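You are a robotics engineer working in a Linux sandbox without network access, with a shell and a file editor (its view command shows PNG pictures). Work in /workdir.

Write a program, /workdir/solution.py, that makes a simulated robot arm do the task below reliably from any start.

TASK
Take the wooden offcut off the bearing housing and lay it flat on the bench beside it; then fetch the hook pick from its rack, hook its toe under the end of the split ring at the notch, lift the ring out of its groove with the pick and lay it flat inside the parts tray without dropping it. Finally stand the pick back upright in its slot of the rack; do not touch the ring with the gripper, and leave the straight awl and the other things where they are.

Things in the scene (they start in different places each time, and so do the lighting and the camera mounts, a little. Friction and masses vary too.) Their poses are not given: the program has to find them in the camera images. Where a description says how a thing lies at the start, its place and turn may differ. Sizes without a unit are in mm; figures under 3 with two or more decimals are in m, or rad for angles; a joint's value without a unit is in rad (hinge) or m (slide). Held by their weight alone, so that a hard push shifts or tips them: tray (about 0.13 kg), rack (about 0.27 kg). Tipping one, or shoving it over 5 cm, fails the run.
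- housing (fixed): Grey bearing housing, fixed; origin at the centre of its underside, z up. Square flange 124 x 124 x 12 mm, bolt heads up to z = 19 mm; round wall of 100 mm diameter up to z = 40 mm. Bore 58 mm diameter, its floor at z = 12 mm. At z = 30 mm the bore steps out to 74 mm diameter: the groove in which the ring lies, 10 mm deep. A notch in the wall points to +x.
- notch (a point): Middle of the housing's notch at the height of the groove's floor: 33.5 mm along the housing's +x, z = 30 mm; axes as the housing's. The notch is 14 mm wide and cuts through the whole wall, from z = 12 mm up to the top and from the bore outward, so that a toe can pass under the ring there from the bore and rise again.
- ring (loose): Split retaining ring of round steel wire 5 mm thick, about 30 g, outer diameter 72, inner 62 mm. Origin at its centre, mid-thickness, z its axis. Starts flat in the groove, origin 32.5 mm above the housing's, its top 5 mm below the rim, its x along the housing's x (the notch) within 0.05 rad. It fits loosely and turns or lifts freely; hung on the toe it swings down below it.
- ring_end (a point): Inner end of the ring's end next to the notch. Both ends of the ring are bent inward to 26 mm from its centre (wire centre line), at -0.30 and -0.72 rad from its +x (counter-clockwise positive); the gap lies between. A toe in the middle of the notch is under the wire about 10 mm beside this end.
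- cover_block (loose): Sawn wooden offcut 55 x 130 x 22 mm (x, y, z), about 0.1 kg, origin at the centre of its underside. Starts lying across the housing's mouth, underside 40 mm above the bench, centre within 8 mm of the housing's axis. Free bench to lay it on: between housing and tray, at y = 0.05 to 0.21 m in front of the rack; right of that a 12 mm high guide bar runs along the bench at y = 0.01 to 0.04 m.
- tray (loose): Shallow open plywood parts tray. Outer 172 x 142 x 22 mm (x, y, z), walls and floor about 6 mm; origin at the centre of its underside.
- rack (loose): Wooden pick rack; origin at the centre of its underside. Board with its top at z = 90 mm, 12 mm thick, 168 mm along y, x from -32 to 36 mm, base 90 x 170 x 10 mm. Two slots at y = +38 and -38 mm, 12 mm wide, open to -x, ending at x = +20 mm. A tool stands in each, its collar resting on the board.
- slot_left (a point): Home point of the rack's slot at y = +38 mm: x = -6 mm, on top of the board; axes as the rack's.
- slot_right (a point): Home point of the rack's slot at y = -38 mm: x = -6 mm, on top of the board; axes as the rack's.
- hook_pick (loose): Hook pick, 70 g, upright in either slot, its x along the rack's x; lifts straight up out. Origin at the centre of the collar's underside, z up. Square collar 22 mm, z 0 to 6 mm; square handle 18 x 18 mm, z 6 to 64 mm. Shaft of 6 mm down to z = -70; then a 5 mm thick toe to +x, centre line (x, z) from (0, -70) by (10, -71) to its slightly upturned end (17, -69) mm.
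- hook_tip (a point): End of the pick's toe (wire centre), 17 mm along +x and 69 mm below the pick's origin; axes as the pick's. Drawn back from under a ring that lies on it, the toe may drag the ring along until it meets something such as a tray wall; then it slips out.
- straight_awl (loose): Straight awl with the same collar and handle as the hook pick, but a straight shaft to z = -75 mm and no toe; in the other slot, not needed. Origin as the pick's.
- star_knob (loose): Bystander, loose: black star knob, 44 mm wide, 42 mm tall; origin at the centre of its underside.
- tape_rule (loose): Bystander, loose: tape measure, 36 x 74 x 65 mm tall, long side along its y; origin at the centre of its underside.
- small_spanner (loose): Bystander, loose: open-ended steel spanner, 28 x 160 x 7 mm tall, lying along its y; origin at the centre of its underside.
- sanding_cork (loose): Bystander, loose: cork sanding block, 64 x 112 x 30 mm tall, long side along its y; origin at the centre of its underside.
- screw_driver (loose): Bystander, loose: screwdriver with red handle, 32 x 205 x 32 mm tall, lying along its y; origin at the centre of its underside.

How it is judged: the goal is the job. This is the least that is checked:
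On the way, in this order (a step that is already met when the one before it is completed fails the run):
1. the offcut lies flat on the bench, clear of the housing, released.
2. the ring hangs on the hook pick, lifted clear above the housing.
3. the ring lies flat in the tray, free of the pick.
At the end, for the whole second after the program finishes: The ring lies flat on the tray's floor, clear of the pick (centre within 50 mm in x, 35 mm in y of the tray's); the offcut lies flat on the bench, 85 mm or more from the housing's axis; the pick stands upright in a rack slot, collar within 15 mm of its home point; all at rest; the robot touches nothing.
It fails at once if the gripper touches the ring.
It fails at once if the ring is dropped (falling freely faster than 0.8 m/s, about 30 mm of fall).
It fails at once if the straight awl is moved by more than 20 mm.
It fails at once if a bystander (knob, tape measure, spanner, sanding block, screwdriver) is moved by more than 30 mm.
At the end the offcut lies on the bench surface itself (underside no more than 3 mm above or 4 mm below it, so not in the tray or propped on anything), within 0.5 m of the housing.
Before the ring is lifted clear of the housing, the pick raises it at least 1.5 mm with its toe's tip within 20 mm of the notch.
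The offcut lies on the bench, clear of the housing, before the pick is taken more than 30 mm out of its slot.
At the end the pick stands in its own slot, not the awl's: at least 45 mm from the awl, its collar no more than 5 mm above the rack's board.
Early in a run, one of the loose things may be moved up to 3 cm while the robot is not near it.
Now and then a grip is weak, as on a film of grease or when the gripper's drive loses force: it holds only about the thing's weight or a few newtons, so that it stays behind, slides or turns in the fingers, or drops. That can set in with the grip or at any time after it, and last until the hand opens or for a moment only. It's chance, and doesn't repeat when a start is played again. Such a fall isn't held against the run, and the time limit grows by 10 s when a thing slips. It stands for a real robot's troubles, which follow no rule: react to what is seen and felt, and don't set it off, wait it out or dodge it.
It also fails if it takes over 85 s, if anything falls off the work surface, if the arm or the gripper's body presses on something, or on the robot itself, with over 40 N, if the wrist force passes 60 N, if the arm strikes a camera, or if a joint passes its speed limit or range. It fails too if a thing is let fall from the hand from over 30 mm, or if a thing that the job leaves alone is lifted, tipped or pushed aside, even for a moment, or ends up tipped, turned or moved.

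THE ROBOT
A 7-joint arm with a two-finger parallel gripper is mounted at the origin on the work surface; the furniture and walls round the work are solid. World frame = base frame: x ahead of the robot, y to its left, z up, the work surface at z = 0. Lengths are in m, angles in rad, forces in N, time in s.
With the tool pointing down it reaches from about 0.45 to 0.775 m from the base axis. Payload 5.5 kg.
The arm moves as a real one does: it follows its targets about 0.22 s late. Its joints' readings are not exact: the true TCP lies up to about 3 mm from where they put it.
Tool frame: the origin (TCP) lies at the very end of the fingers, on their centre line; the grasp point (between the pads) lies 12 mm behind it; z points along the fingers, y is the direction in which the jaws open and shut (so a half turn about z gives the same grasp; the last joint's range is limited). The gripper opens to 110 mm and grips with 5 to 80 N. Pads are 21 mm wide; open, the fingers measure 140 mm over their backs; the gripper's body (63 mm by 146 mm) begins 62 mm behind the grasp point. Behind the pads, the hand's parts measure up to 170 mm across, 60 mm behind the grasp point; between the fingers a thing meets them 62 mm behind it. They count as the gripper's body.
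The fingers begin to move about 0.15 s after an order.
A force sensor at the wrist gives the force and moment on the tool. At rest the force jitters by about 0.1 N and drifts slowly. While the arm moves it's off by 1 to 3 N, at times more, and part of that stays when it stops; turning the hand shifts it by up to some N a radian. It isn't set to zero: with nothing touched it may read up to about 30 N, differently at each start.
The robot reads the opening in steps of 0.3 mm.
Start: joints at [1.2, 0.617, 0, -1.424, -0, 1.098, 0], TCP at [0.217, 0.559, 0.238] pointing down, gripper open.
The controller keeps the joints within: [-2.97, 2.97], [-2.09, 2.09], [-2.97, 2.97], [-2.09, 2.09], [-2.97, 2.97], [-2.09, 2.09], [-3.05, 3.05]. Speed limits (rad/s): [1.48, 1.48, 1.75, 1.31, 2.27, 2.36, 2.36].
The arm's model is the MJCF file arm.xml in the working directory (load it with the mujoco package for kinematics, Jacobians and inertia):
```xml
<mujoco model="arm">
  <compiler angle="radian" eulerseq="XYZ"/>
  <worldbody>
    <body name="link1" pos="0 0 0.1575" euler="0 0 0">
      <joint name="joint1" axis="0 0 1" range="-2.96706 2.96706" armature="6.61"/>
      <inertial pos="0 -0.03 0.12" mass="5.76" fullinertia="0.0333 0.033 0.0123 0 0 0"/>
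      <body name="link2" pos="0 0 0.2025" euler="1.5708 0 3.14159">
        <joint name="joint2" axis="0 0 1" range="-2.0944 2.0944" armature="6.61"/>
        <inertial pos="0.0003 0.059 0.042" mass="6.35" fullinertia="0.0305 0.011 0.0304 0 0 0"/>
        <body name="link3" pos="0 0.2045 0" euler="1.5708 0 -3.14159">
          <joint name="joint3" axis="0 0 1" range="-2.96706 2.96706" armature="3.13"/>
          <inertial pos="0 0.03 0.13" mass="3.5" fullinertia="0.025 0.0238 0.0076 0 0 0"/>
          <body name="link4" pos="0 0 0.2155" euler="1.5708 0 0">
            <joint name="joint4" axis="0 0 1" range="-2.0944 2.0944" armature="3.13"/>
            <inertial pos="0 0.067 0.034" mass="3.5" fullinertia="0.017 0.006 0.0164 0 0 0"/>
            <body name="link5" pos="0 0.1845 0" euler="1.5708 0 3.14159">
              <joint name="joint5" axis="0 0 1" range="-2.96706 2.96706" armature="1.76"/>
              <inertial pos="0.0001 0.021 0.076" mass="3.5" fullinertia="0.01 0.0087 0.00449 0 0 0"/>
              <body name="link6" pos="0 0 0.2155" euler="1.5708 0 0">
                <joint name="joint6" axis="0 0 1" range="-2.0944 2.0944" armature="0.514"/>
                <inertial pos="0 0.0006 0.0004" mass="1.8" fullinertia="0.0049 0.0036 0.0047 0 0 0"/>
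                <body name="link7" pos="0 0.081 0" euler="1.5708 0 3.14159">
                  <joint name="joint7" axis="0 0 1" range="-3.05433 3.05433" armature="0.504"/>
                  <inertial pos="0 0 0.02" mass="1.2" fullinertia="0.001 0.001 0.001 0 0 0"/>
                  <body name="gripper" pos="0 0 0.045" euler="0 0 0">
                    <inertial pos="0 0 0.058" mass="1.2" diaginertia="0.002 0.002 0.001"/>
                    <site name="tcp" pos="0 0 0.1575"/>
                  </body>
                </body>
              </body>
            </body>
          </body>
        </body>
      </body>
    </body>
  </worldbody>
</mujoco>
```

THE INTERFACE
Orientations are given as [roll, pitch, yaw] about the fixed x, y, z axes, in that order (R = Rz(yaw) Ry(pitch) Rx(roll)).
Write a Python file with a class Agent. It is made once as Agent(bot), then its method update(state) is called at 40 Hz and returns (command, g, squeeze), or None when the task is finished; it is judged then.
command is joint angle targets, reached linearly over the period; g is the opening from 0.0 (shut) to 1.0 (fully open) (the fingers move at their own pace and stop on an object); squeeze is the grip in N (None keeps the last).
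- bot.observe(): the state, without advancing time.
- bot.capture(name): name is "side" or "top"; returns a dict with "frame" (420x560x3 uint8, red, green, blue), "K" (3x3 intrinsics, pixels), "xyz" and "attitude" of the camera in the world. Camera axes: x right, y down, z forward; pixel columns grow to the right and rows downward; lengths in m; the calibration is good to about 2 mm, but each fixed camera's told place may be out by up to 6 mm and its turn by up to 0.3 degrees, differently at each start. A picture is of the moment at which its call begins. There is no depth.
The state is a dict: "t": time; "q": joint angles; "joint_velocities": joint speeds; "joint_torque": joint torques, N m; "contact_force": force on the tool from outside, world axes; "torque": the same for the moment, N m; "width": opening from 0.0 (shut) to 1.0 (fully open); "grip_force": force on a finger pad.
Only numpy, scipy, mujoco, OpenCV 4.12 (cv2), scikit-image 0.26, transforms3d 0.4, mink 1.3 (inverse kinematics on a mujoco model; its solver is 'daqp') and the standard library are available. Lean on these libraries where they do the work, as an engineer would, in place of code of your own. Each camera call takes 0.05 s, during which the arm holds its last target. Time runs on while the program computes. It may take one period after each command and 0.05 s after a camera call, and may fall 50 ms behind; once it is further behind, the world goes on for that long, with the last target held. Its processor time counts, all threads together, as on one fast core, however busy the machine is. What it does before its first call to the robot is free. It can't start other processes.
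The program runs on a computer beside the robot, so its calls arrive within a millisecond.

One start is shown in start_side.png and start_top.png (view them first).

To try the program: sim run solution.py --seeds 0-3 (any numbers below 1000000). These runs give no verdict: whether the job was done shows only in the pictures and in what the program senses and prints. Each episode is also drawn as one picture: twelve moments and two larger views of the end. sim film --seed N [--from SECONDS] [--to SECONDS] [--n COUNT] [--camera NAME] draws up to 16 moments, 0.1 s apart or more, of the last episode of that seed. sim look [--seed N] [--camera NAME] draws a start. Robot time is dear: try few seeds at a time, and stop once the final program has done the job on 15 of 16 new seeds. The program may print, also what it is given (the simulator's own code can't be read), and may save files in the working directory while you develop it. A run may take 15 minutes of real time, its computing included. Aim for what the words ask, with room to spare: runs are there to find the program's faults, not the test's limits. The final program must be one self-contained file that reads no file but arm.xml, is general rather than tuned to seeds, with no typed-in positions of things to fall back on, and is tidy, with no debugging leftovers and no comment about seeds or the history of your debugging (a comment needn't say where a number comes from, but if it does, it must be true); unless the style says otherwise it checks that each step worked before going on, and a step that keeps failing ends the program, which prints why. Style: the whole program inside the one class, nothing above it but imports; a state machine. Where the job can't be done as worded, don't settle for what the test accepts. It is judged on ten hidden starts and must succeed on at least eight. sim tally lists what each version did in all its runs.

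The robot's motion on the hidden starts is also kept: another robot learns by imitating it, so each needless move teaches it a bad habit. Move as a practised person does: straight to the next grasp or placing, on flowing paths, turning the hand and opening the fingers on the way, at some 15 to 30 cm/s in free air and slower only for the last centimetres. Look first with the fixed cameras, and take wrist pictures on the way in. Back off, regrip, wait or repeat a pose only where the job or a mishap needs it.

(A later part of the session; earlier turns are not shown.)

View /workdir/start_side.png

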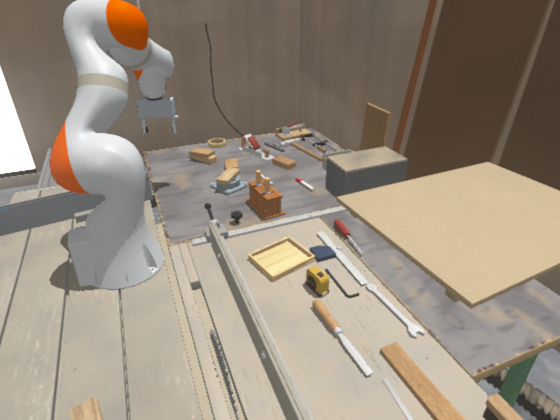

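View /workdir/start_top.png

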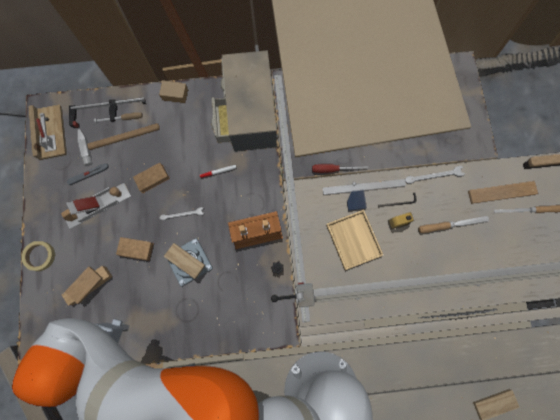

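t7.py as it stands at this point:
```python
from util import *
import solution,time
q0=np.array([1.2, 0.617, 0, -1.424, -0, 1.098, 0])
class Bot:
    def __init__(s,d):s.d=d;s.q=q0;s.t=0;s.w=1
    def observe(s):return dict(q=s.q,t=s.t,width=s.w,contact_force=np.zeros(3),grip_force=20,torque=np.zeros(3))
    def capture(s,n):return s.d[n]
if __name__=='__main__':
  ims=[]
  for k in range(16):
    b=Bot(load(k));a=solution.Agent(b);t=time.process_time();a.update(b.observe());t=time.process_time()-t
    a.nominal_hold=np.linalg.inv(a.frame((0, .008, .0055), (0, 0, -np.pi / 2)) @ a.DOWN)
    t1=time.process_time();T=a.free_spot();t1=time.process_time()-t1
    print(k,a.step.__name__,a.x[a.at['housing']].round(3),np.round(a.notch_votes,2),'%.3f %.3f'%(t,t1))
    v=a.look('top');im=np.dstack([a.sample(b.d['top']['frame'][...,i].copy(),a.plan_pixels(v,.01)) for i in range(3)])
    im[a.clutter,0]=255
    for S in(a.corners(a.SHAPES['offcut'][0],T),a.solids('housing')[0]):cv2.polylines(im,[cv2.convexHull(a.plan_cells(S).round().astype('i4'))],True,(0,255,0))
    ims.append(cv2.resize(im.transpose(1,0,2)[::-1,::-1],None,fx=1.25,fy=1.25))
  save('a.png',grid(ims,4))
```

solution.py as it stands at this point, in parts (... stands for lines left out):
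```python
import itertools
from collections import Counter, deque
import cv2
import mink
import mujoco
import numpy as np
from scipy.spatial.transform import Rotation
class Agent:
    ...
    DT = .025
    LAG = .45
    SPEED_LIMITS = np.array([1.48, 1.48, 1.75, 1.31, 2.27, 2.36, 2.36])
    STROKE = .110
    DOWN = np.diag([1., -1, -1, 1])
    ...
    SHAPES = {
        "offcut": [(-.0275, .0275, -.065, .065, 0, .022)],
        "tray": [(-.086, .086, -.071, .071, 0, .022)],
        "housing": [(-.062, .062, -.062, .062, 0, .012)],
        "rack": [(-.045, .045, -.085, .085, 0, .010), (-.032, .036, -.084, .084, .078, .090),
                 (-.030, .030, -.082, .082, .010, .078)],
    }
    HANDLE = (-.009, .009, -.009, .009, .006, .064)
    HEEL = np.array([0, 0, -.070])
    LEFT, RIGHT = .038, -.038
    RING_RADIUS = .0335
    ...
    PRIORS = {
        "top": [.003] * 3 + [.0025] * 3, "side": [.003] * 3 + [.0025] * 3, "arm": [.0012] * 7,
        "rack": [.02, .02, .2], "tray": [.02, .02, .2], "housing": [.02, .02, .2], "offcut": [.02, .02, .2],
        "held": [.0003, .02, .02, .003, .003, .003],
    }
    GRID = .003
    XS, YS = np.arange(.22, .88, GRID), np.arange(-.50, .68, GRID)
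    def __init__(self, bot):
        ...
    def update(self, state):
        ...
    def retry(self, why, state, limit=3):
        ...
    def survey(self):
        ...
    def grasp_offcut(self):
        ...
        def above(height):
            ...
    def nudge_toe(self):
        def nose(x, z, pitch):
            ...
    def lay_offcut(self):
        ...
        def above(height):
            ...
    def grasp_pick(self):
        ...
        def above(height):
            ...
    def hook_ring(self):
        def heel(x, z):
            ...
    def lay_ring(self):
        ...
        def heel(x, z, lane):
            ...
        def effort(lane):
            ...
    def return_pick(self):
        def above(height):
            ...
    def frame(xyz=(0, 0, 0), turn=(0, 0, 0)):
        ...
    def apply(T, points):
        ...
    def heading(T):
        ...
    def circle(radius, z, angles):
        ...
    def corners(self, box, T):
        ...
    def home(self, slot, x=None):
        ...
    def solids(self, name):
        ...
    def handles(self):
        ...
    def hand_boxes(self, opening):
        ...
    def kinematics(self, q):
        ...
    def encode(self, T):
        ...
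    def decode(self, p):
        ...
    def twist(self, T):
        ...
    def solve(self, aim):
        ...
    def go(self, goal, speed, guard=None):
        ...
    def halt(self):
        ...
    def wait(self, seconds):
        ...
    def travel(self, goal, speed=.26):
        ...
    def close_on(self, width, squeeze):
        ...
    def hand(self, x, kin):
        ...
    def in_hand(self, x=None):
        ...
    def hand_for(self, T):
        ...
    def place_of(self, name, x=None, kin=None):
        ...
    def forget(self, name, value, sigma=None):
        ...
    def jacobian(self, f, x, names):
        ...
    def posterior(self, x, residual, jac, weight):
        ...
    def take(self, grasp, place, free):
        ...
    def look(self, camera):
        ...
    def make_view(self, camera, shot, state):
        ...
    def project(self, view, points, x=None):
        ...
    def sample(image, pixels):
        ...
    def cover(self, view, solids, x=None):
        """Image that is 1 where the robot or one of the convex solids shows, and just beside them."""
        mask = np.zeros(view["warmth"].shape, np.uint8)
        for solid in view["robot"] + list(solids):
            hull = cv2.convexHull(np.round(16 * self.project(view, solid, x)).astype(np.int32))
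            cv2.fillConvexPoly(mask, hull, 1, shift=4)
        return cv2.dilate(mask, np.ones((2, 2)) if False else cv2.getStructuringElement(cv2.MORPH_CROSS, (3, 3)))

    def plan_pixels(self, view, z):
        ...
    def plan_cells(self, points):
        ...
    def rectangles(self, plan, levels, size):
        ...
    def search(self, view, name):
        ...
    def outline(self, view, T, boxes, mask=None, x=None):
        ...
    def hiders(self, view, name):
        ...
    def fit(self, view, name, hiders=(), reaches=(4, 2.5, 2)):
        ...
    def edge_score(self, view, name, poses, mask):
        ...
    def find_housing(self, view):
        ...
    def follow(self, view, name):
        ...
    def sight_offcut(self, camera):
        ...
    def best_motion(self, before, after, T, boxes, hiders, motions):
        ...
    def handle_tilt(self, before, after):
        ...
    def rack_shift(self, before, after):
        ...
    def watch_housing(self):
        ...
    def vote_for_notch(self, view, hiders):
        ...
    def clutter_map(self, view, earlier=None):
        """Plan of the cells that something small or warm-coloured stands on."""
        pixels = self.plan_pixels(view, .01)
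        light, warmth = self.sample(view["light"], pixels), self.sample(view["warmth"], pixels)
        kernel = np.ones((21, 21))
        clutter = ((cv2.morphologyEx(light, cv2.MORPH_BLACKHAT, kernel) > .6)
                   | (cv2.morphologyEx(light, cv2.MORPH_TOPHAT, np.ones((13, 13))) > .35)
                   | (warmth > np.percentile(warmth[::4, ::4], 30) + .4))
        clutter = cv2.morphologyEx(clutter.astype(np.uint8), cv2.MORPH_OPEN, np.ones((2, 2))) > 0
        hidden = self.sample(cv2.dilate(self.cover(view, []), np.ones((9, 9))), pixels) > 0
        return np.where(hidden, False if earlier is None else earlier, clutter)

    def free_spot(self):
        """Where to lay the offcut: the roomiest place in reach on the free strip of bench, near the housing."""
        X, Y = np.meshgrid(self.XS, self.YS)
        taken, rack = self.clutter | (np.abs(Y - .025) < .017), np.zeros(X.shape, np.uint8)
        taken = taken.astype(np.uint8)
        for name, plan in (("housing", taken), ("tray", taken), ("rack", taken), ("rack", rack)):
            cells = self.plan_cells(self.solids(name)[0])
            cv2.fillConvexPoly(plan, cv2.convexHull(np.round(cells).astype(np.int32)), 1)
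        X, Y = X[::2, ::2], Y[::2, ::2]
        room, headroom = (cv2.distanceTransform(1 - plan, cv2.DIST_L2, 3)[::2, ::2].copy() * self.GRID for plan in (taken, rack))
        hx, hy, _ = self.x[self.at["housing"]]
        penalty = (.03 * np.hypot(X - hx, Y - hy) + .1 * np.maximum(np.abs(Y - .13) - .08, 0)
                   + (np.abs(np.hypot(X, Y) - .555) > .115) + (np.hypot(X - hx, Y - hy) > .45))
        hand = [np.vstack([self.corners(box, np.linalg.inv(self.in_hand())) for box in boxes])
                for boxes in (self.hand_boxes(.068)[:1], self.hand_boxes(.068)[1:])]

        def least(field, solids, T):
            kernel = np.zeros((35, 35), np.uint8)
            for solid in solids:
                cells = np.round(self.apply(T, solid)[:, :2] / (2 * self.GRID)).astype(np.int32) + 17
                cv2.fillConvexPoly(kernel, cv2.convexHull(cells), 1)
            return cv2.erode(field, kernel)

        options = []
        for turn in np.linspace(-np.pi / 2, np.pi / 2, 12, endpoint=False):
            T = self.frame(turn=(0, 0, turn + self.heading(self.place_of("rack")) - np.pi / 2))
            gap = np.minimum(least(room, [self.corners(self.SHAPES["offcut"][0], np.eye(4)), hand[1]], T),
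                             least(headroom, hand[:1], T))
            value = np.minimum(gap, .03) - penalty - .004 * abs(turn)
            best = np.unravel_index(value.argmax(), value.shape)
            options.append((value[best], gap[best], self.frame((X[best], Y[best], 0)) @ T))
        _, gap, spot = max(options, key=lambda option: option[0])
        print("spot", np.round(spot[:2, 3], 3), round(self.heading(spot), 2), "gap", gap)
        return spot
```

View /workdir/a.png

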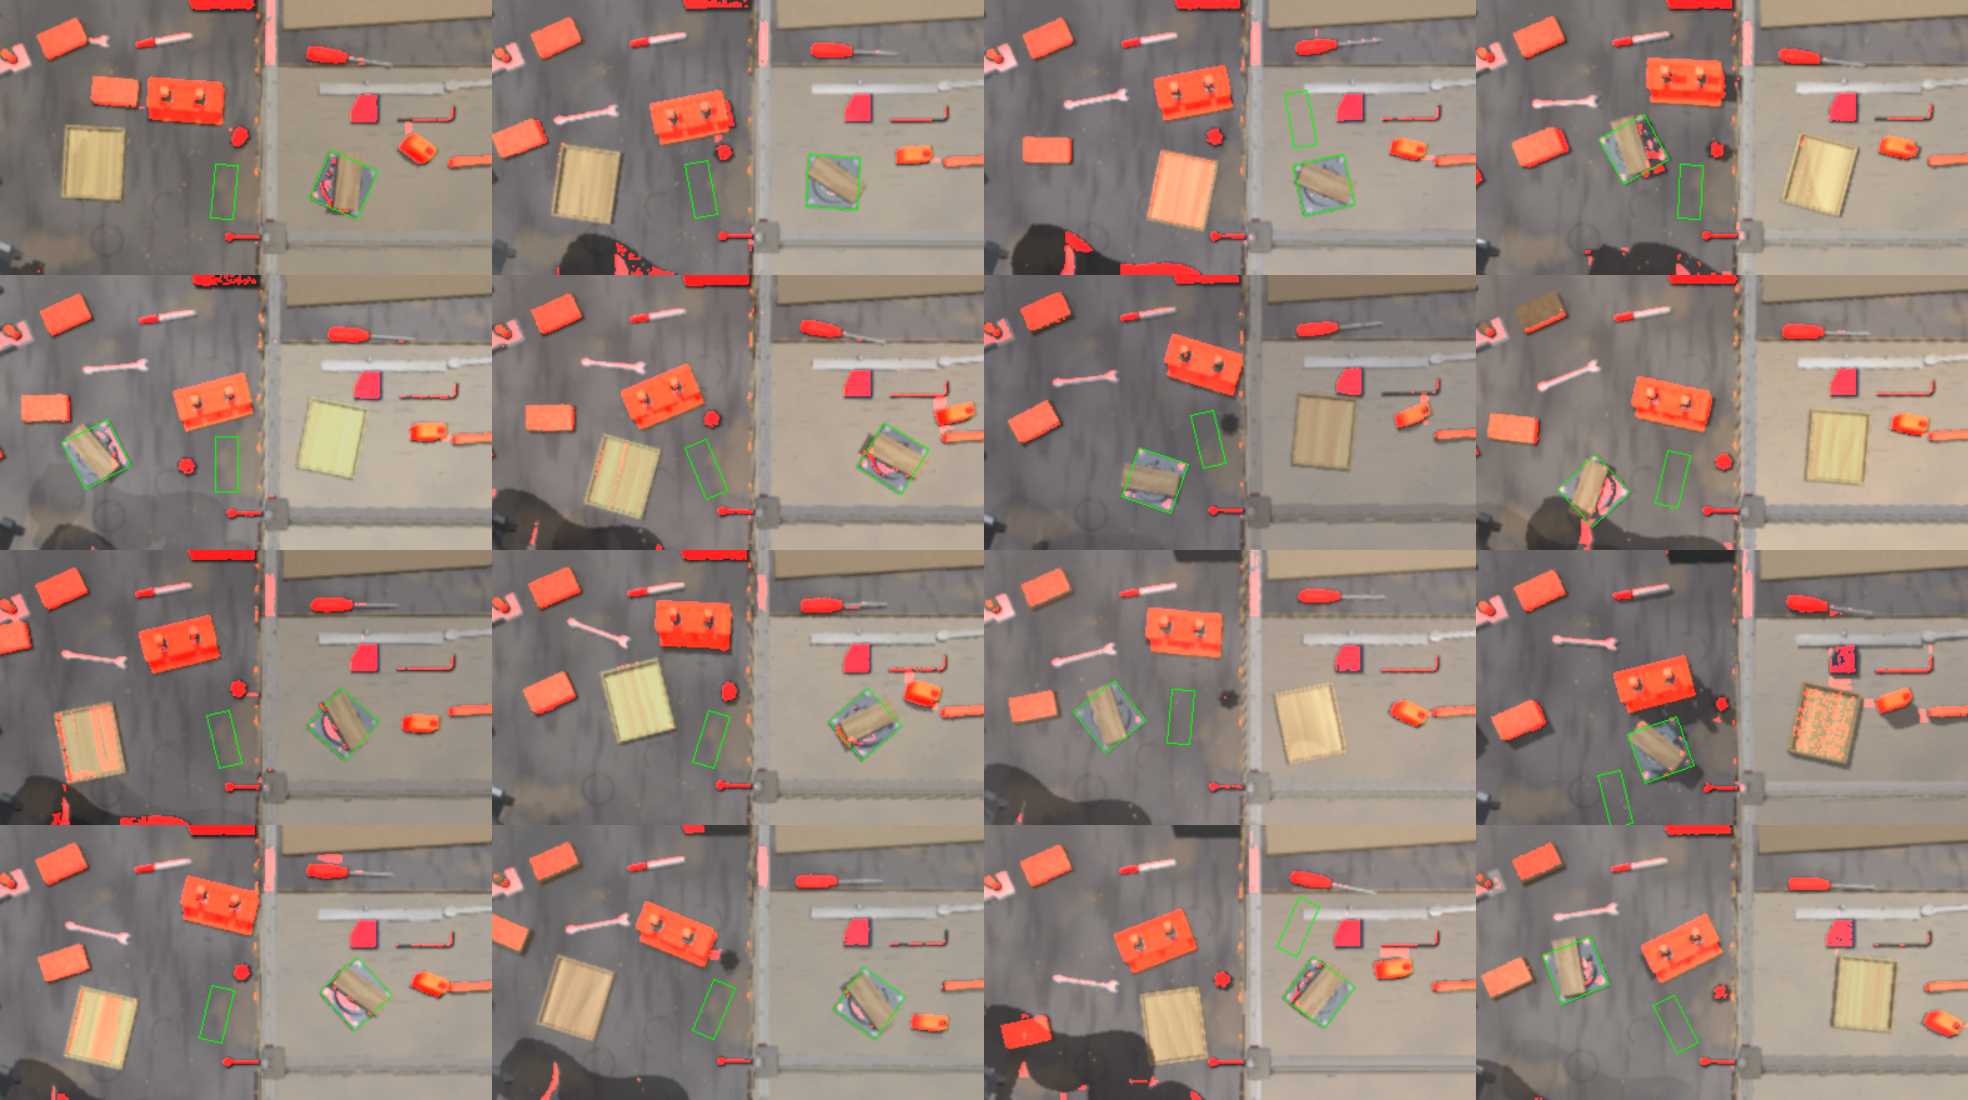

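```bash
cd /workdir; python - <<'E'
s=open('solution.py').read()
s=s.replace("""kernel) > .6)
                   | (cv2.morphologyEx(light, cv2.MORPH_TOPHAT, np.ones((13, 13))) > .35)""","""kernel) > .36)
                   | (cv2.morphologyEx(light, cv2.MORPH_TOPHAT, np.ones((13, 13))) > .3)
                   | (cv2.morphologyEx(warmth, cv2.MORPH_BLACKHAT, np.ones((13, 13))) > .15)""")
s=s.replace("self.clutter | (np.abs(Y - .025) < .017),","self.clutter | (np.abs(Y - .025) < .017) | (X < .29),")
s=s.replace("np.ones((2, 2)) if False else ","")
open('solution.py','w').write(s)
E
python t7.py | grep spot; cat solution.py devtail.py > dev.py; sim run dev.py --seeds 0-3
```

View /workdir/a.png

```text
spot [0.43  0.148] -1.65 gap 0.030377401
spot [0.418 0.184] -1.38 gap 0.030377401
spot [ 0.586 -0.074] -1.38 gap 0.02865
spot [0.406 0.172] -2.14 gap 0.030377401
spot [0.424 0.13 ] -1.32 gap 0.025785001
spot [0.424 0.16 ] -0.92 gap 0.0307566
spot [0.526 0.208] -1.87 gap 0.0225408
spot [0.394 0.208] -1.79 gap 0.031515002
spot [0.424 0.142] -1.34 gap 0.031515002
spot [0.424 0.16 ] -1.36 gap 0.030377401
spot [0.478 0.208] -1.67 gap 0.0381087
spot [0.394 0.394] -1.33 gap 0.031135801
spot [0.424 0.166] -1.82 gap 0.0307566
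spot [0.436 0.148] -1.96 gap 0.0316203
spot [ 0.628 -0.08 ] -2.26 gap 0.02865
spot [0.394 0.214] -1.11 gap 0.031515002
seed 0: ran (35.55 s)
  peaks (forces smoothed over 0.04 s; joint_speed as a share of its limit): {'wrist_N': 10.94, 'joint_speed': 0.57}
  printed:
    LOG 44864
    0.00 -> grasp_offcut
    follow side offcut 0.9294117647058824 [-0.7 -1.1 14. ]
    follow top rack 1.0 [-0.3  0.2  4.9]
    follow top tray 1.0 [  2.8 -18.5  -1.3]
    sight side 5.17 1.0 [-0.  -0.2 -0.1] [ 0.  -0.7 -0.3  0.2  0.  -0. ]
    5.17 -> nudge_toe
    follow side rack 0.9791666666666666 [ -0.2   0.6 -32.5]
    sight side 7.47 0.73 [-0.7  0.3 -0.5] [ 0.  -1.7 -0.4  0.1 -0.  -0.1]
    sight top 7.47 1.0 [ 0. -0.  0.] [ 0.  -1.7 -0.4  0.1 -0.  -0.1]
    sight top 7.97 1.0 [-0. -0. -0.] [ 0.  -1.8 -0.4  0.1 -0.1 -0.2]
    tilt -0.009999999999999988 shove 1.734723475976807e-17
    sight top 11.55 1.0 [-0. -0. -0.] [ 0.  -1.8 -0.4  0.1 -0.1 -0.3]
    spot [0.418 0.184] -1.38 gap 0.030377401
    11.55 -> lay_offcut
    14.70 -> grasp_pick
    votes [[0.0, 0.0, 0.0, 0.0], [0.20999999344348907, -0.0, 0.009999999776482582, -0.009999999776482582], [0.27000001072883606, -0.009999999776482582, 0.029999999329447746, -0.019999999552965164], [0.20999999344348907, 0.0, 0.009999999776482582, -0.0], [0.27000001072883606, -0.009999999776482582, 0.029999999329447746, -0.009999999776482582], [0.20999999344348907, 0.0, 0.009999999776482582, -0.009999999776482582], [0.27000001072883606, -0.009999999776482582, 0.029999999329447746, -0.019999999552965164]] housing [ 0.4403414 -0.1394667 -0.0563145]
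    17.75 -> hook_ring
    hook True
    22.60 -> lay_ring
    29.98 -> return_pick
seed 1: ran (35.8 s)
  peaks (forces smoothed over 0.04 s; joint_speed as a share of its limit): {'wrist_N': 11.03, 'joint_speed': 0.59}
  printed:
    LOG 73567
    0.00 -> grasp_offcut
    follow side offcut 1.0 [ -0.1  -0.4 -10.7]
    follow top rack 1.0 [0.  0.2 4.2]
    follow top tray 1.0 [ 22.8 -11.    0.6]
    sight side 5.22 1.0 [0.  0.3 0.1] [-0.  -0.2 -0.1  0.2 -0.3  0.1]
    5.22 -> nudge_toe
    follow side rack 0.9 [ -0.3  -0.2 -26.6]
    sight side 7.6 0.77 [ 1.1 -0.   0.9] [-0.   1.1 -0.1  0.  -0.4  0. ]
    sight top 7.6 1.0 [-0.3  0.6 -0.7] [-0.1 -0.2 -0.8  0.1 -0.2  0.6]
    sight top 8.1 0.97 [ 0.   0.  -0.1] [-0.1 -0.4 -0.9  0.  -0.2  0.6]
    tilt 0.08000000000000002 shove 1.734723475976807e-17
    sight top 11.7 1.0 [-0.1  0.1 -0. ] [-0.1 -0.4 -0.8  0.1 -0.1  0.6]
    spot [0.43  0.148] -1.65 gap 0.0307566
    11.70 -> lay_offcut
    14.85 -> grasp_pick
    votes [[0.0, 0.550000011920929, 0.0, 0.0], [0.0, 0.5799999833106995, -0.0, 0.019999999552965164], [-0.009999999776482582, -0.09000000357627869, 0.019999999552965164, 0.05999999865889549], [-0.0, 0.5799999833106995, -0.009999999776482582, 0.019999999552965164], [-0.009999999776482582, -0.09000000357627869, 0.009999999776482582, 0.07000000029802322], [0.0, 0.5799999833106995, -0.0, 0.009999999776482582], [-0.009999999776482582, -0.09000000357627869, 0.019999999552965164, 0.05999999865889549]] housing [ 0.43459183 -0.14861197  1.16479674]
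    17.98 -> hook_ring
    hook True
    22.75 -> lay_ring
    30.07 -> return_pick
seed 2: ran (33.32 s)
  peaks (forces smoothed over 0.04 s; joint_speed as a share of its limit): {'wrist_N': 9.93, 'joint_speed': 0.63}
  printed:
    LOG 83830
    0.00 -> grasp_offcut
    follow side offcut 1.0 [-0.2 -0.3 49.4]
    follow top rack 0.9705882352941176 [-0.2  0.   4.5]
    follow top tray 1.0 [14.5 10.4 -2. ]
    sight side 3.65 0.83 [-0.1  0.2  0. ] [-0.  -0.4 -0.2  0.1 -0.1  0.1]
    3.65 -> nudge_toe
    follow side rack 0.967741935483871 [  0.2   2.  -21.6]
    sight side 5.72 0.7 [-2.6 -0.1 -2.2] [-0.  -3.7 -0.1  0.3 -0.   0.2]
    sight top 5.72 0.92 [-0.1  0.1 -0.1] [-0.  -3.8 -0.2  0.3 -0.1  0.3]
    sight top 6.2 0.71 [0.2 0.  0.1] [-0.  -3.7 -0.3  0.3 -0.1  0.2]
    tilt 0.12000000000000005 shove 1.734723475976807e-17
    sight top 9.9 0.81 [0.1 0.1 0. ] [-0.  -3.8 -0.4  0.2 -0.2  0.2]
    spot [0.388 0.208] -2.93 gap 0.030377401
    9.90 -> lay_offcut
    13.38 -> grasp_pick
    votes [[0.0, -0.0, 0.0, 0.0], [0.0, 0.0, 0.0, 0.0], [-0.10000000149011612, 0.0, -0.009999999776482582, 0.17000000178813934], [0.0, -0.0, 0.0, 0.0], [-0.009999999776482582, -0.019999999552965164, 0.029999999329447746, 0.17000000178813934], [0.009999999776482582, 0.0, 0.0, 0.0], [-0.009999999776482582, -0.019999999552965164, 0.029999999329447746, 0.17000000178813934]] housing [0.51733633 0.29929335 5.22243336]
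    16.82 -> hook_ring
    hook True
    21.05 -> lay_ring
    27.48 -> return_pick
seed 3: ran (34.53 s)
  peaks (forces smoothed over 0.04 s; joint_speed as a share of its limit): {'wrist_N': 30.29, 'joint_speed': 0.66}
  printed:
    LOG 93721
    0.00 -> grasp_offcut
    follow side offcut 1.0 [-0.7 -1.2 -6.6]
    follow top rack 1.0 [-0.2  0.2  3.5]
    follow top tray 1.0 [20.7 -8.5  0.2]
    sight side 5.12 1.0 [-0.  -0.5 -0.1] [ 0.  -0.9 -0.4  0.3 -0.  -0. ]
    5.12 -> nudge_toe
    follow side rack 0.9893617021276596 [  0.4  -0.9 -55.6]
    sight side 7.58 1.0 [-0.9  0.1 -0.7] [ 0.  -2.1 -0.4  0.4 -0.1  0. ]
    sight top 7.58 1.0 [0.2 0.  0.1] [-0.  -2.  -0.5  0.3 -0.2 -0.1]
    sight top 8.07 1.0 [-0. -0. -0.] [-0.  -2.1 -0.5  0.3 -0.2 -0.1]
    tilt 1.3877787807814457e-17 shove 1.734723475976807e-17
    sight top 11.72 1.0 [ 0.1 -0.   0. ] [-0.  -2.  -0.6  0.3 -0.2 -0.2]
    spot [ 0.586 -0.074] -1.38 gap 0.02865
    11.72 -> lay_offcut
    14.75 -> grasp_pick
    votes [[0.0, 0.0, 0.0, 0.0], [0.0, 0.0, 0.0, 0.0], [0.5, -0.0, -0.5699999928474426, 0.10999999940395355], [0.25, 0.0, 0.03999999910593033, -0.029999999329447746], [0.10999999940395355, -0.019999999552965164, -0.07999999821186066, 0.10999999940395355], [0.25, 0.029999999329447746, -0.0, -0.029999999329447746], [0.10999999940395355, -0.029999999329447746, -0.07999999821186066, 0.11999999731779099]] housing [ 0.43230873 -0.13688057  0.21367535]
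    18.27 -> hook_ring
    hook True
    23.12 -> lay_ring
    29.02 -> return_pick
seed 0 drawn, picture: /workdir/pics/film_22_0.png
seed 1 drawn, picture: /workdir/pics/film_22_1.png
seed 2 drawn, picture: /workdir/pics/film_22_2.png
seed 3 drawn, picture: /workdir/pics/film_22_3.png
4 run
```

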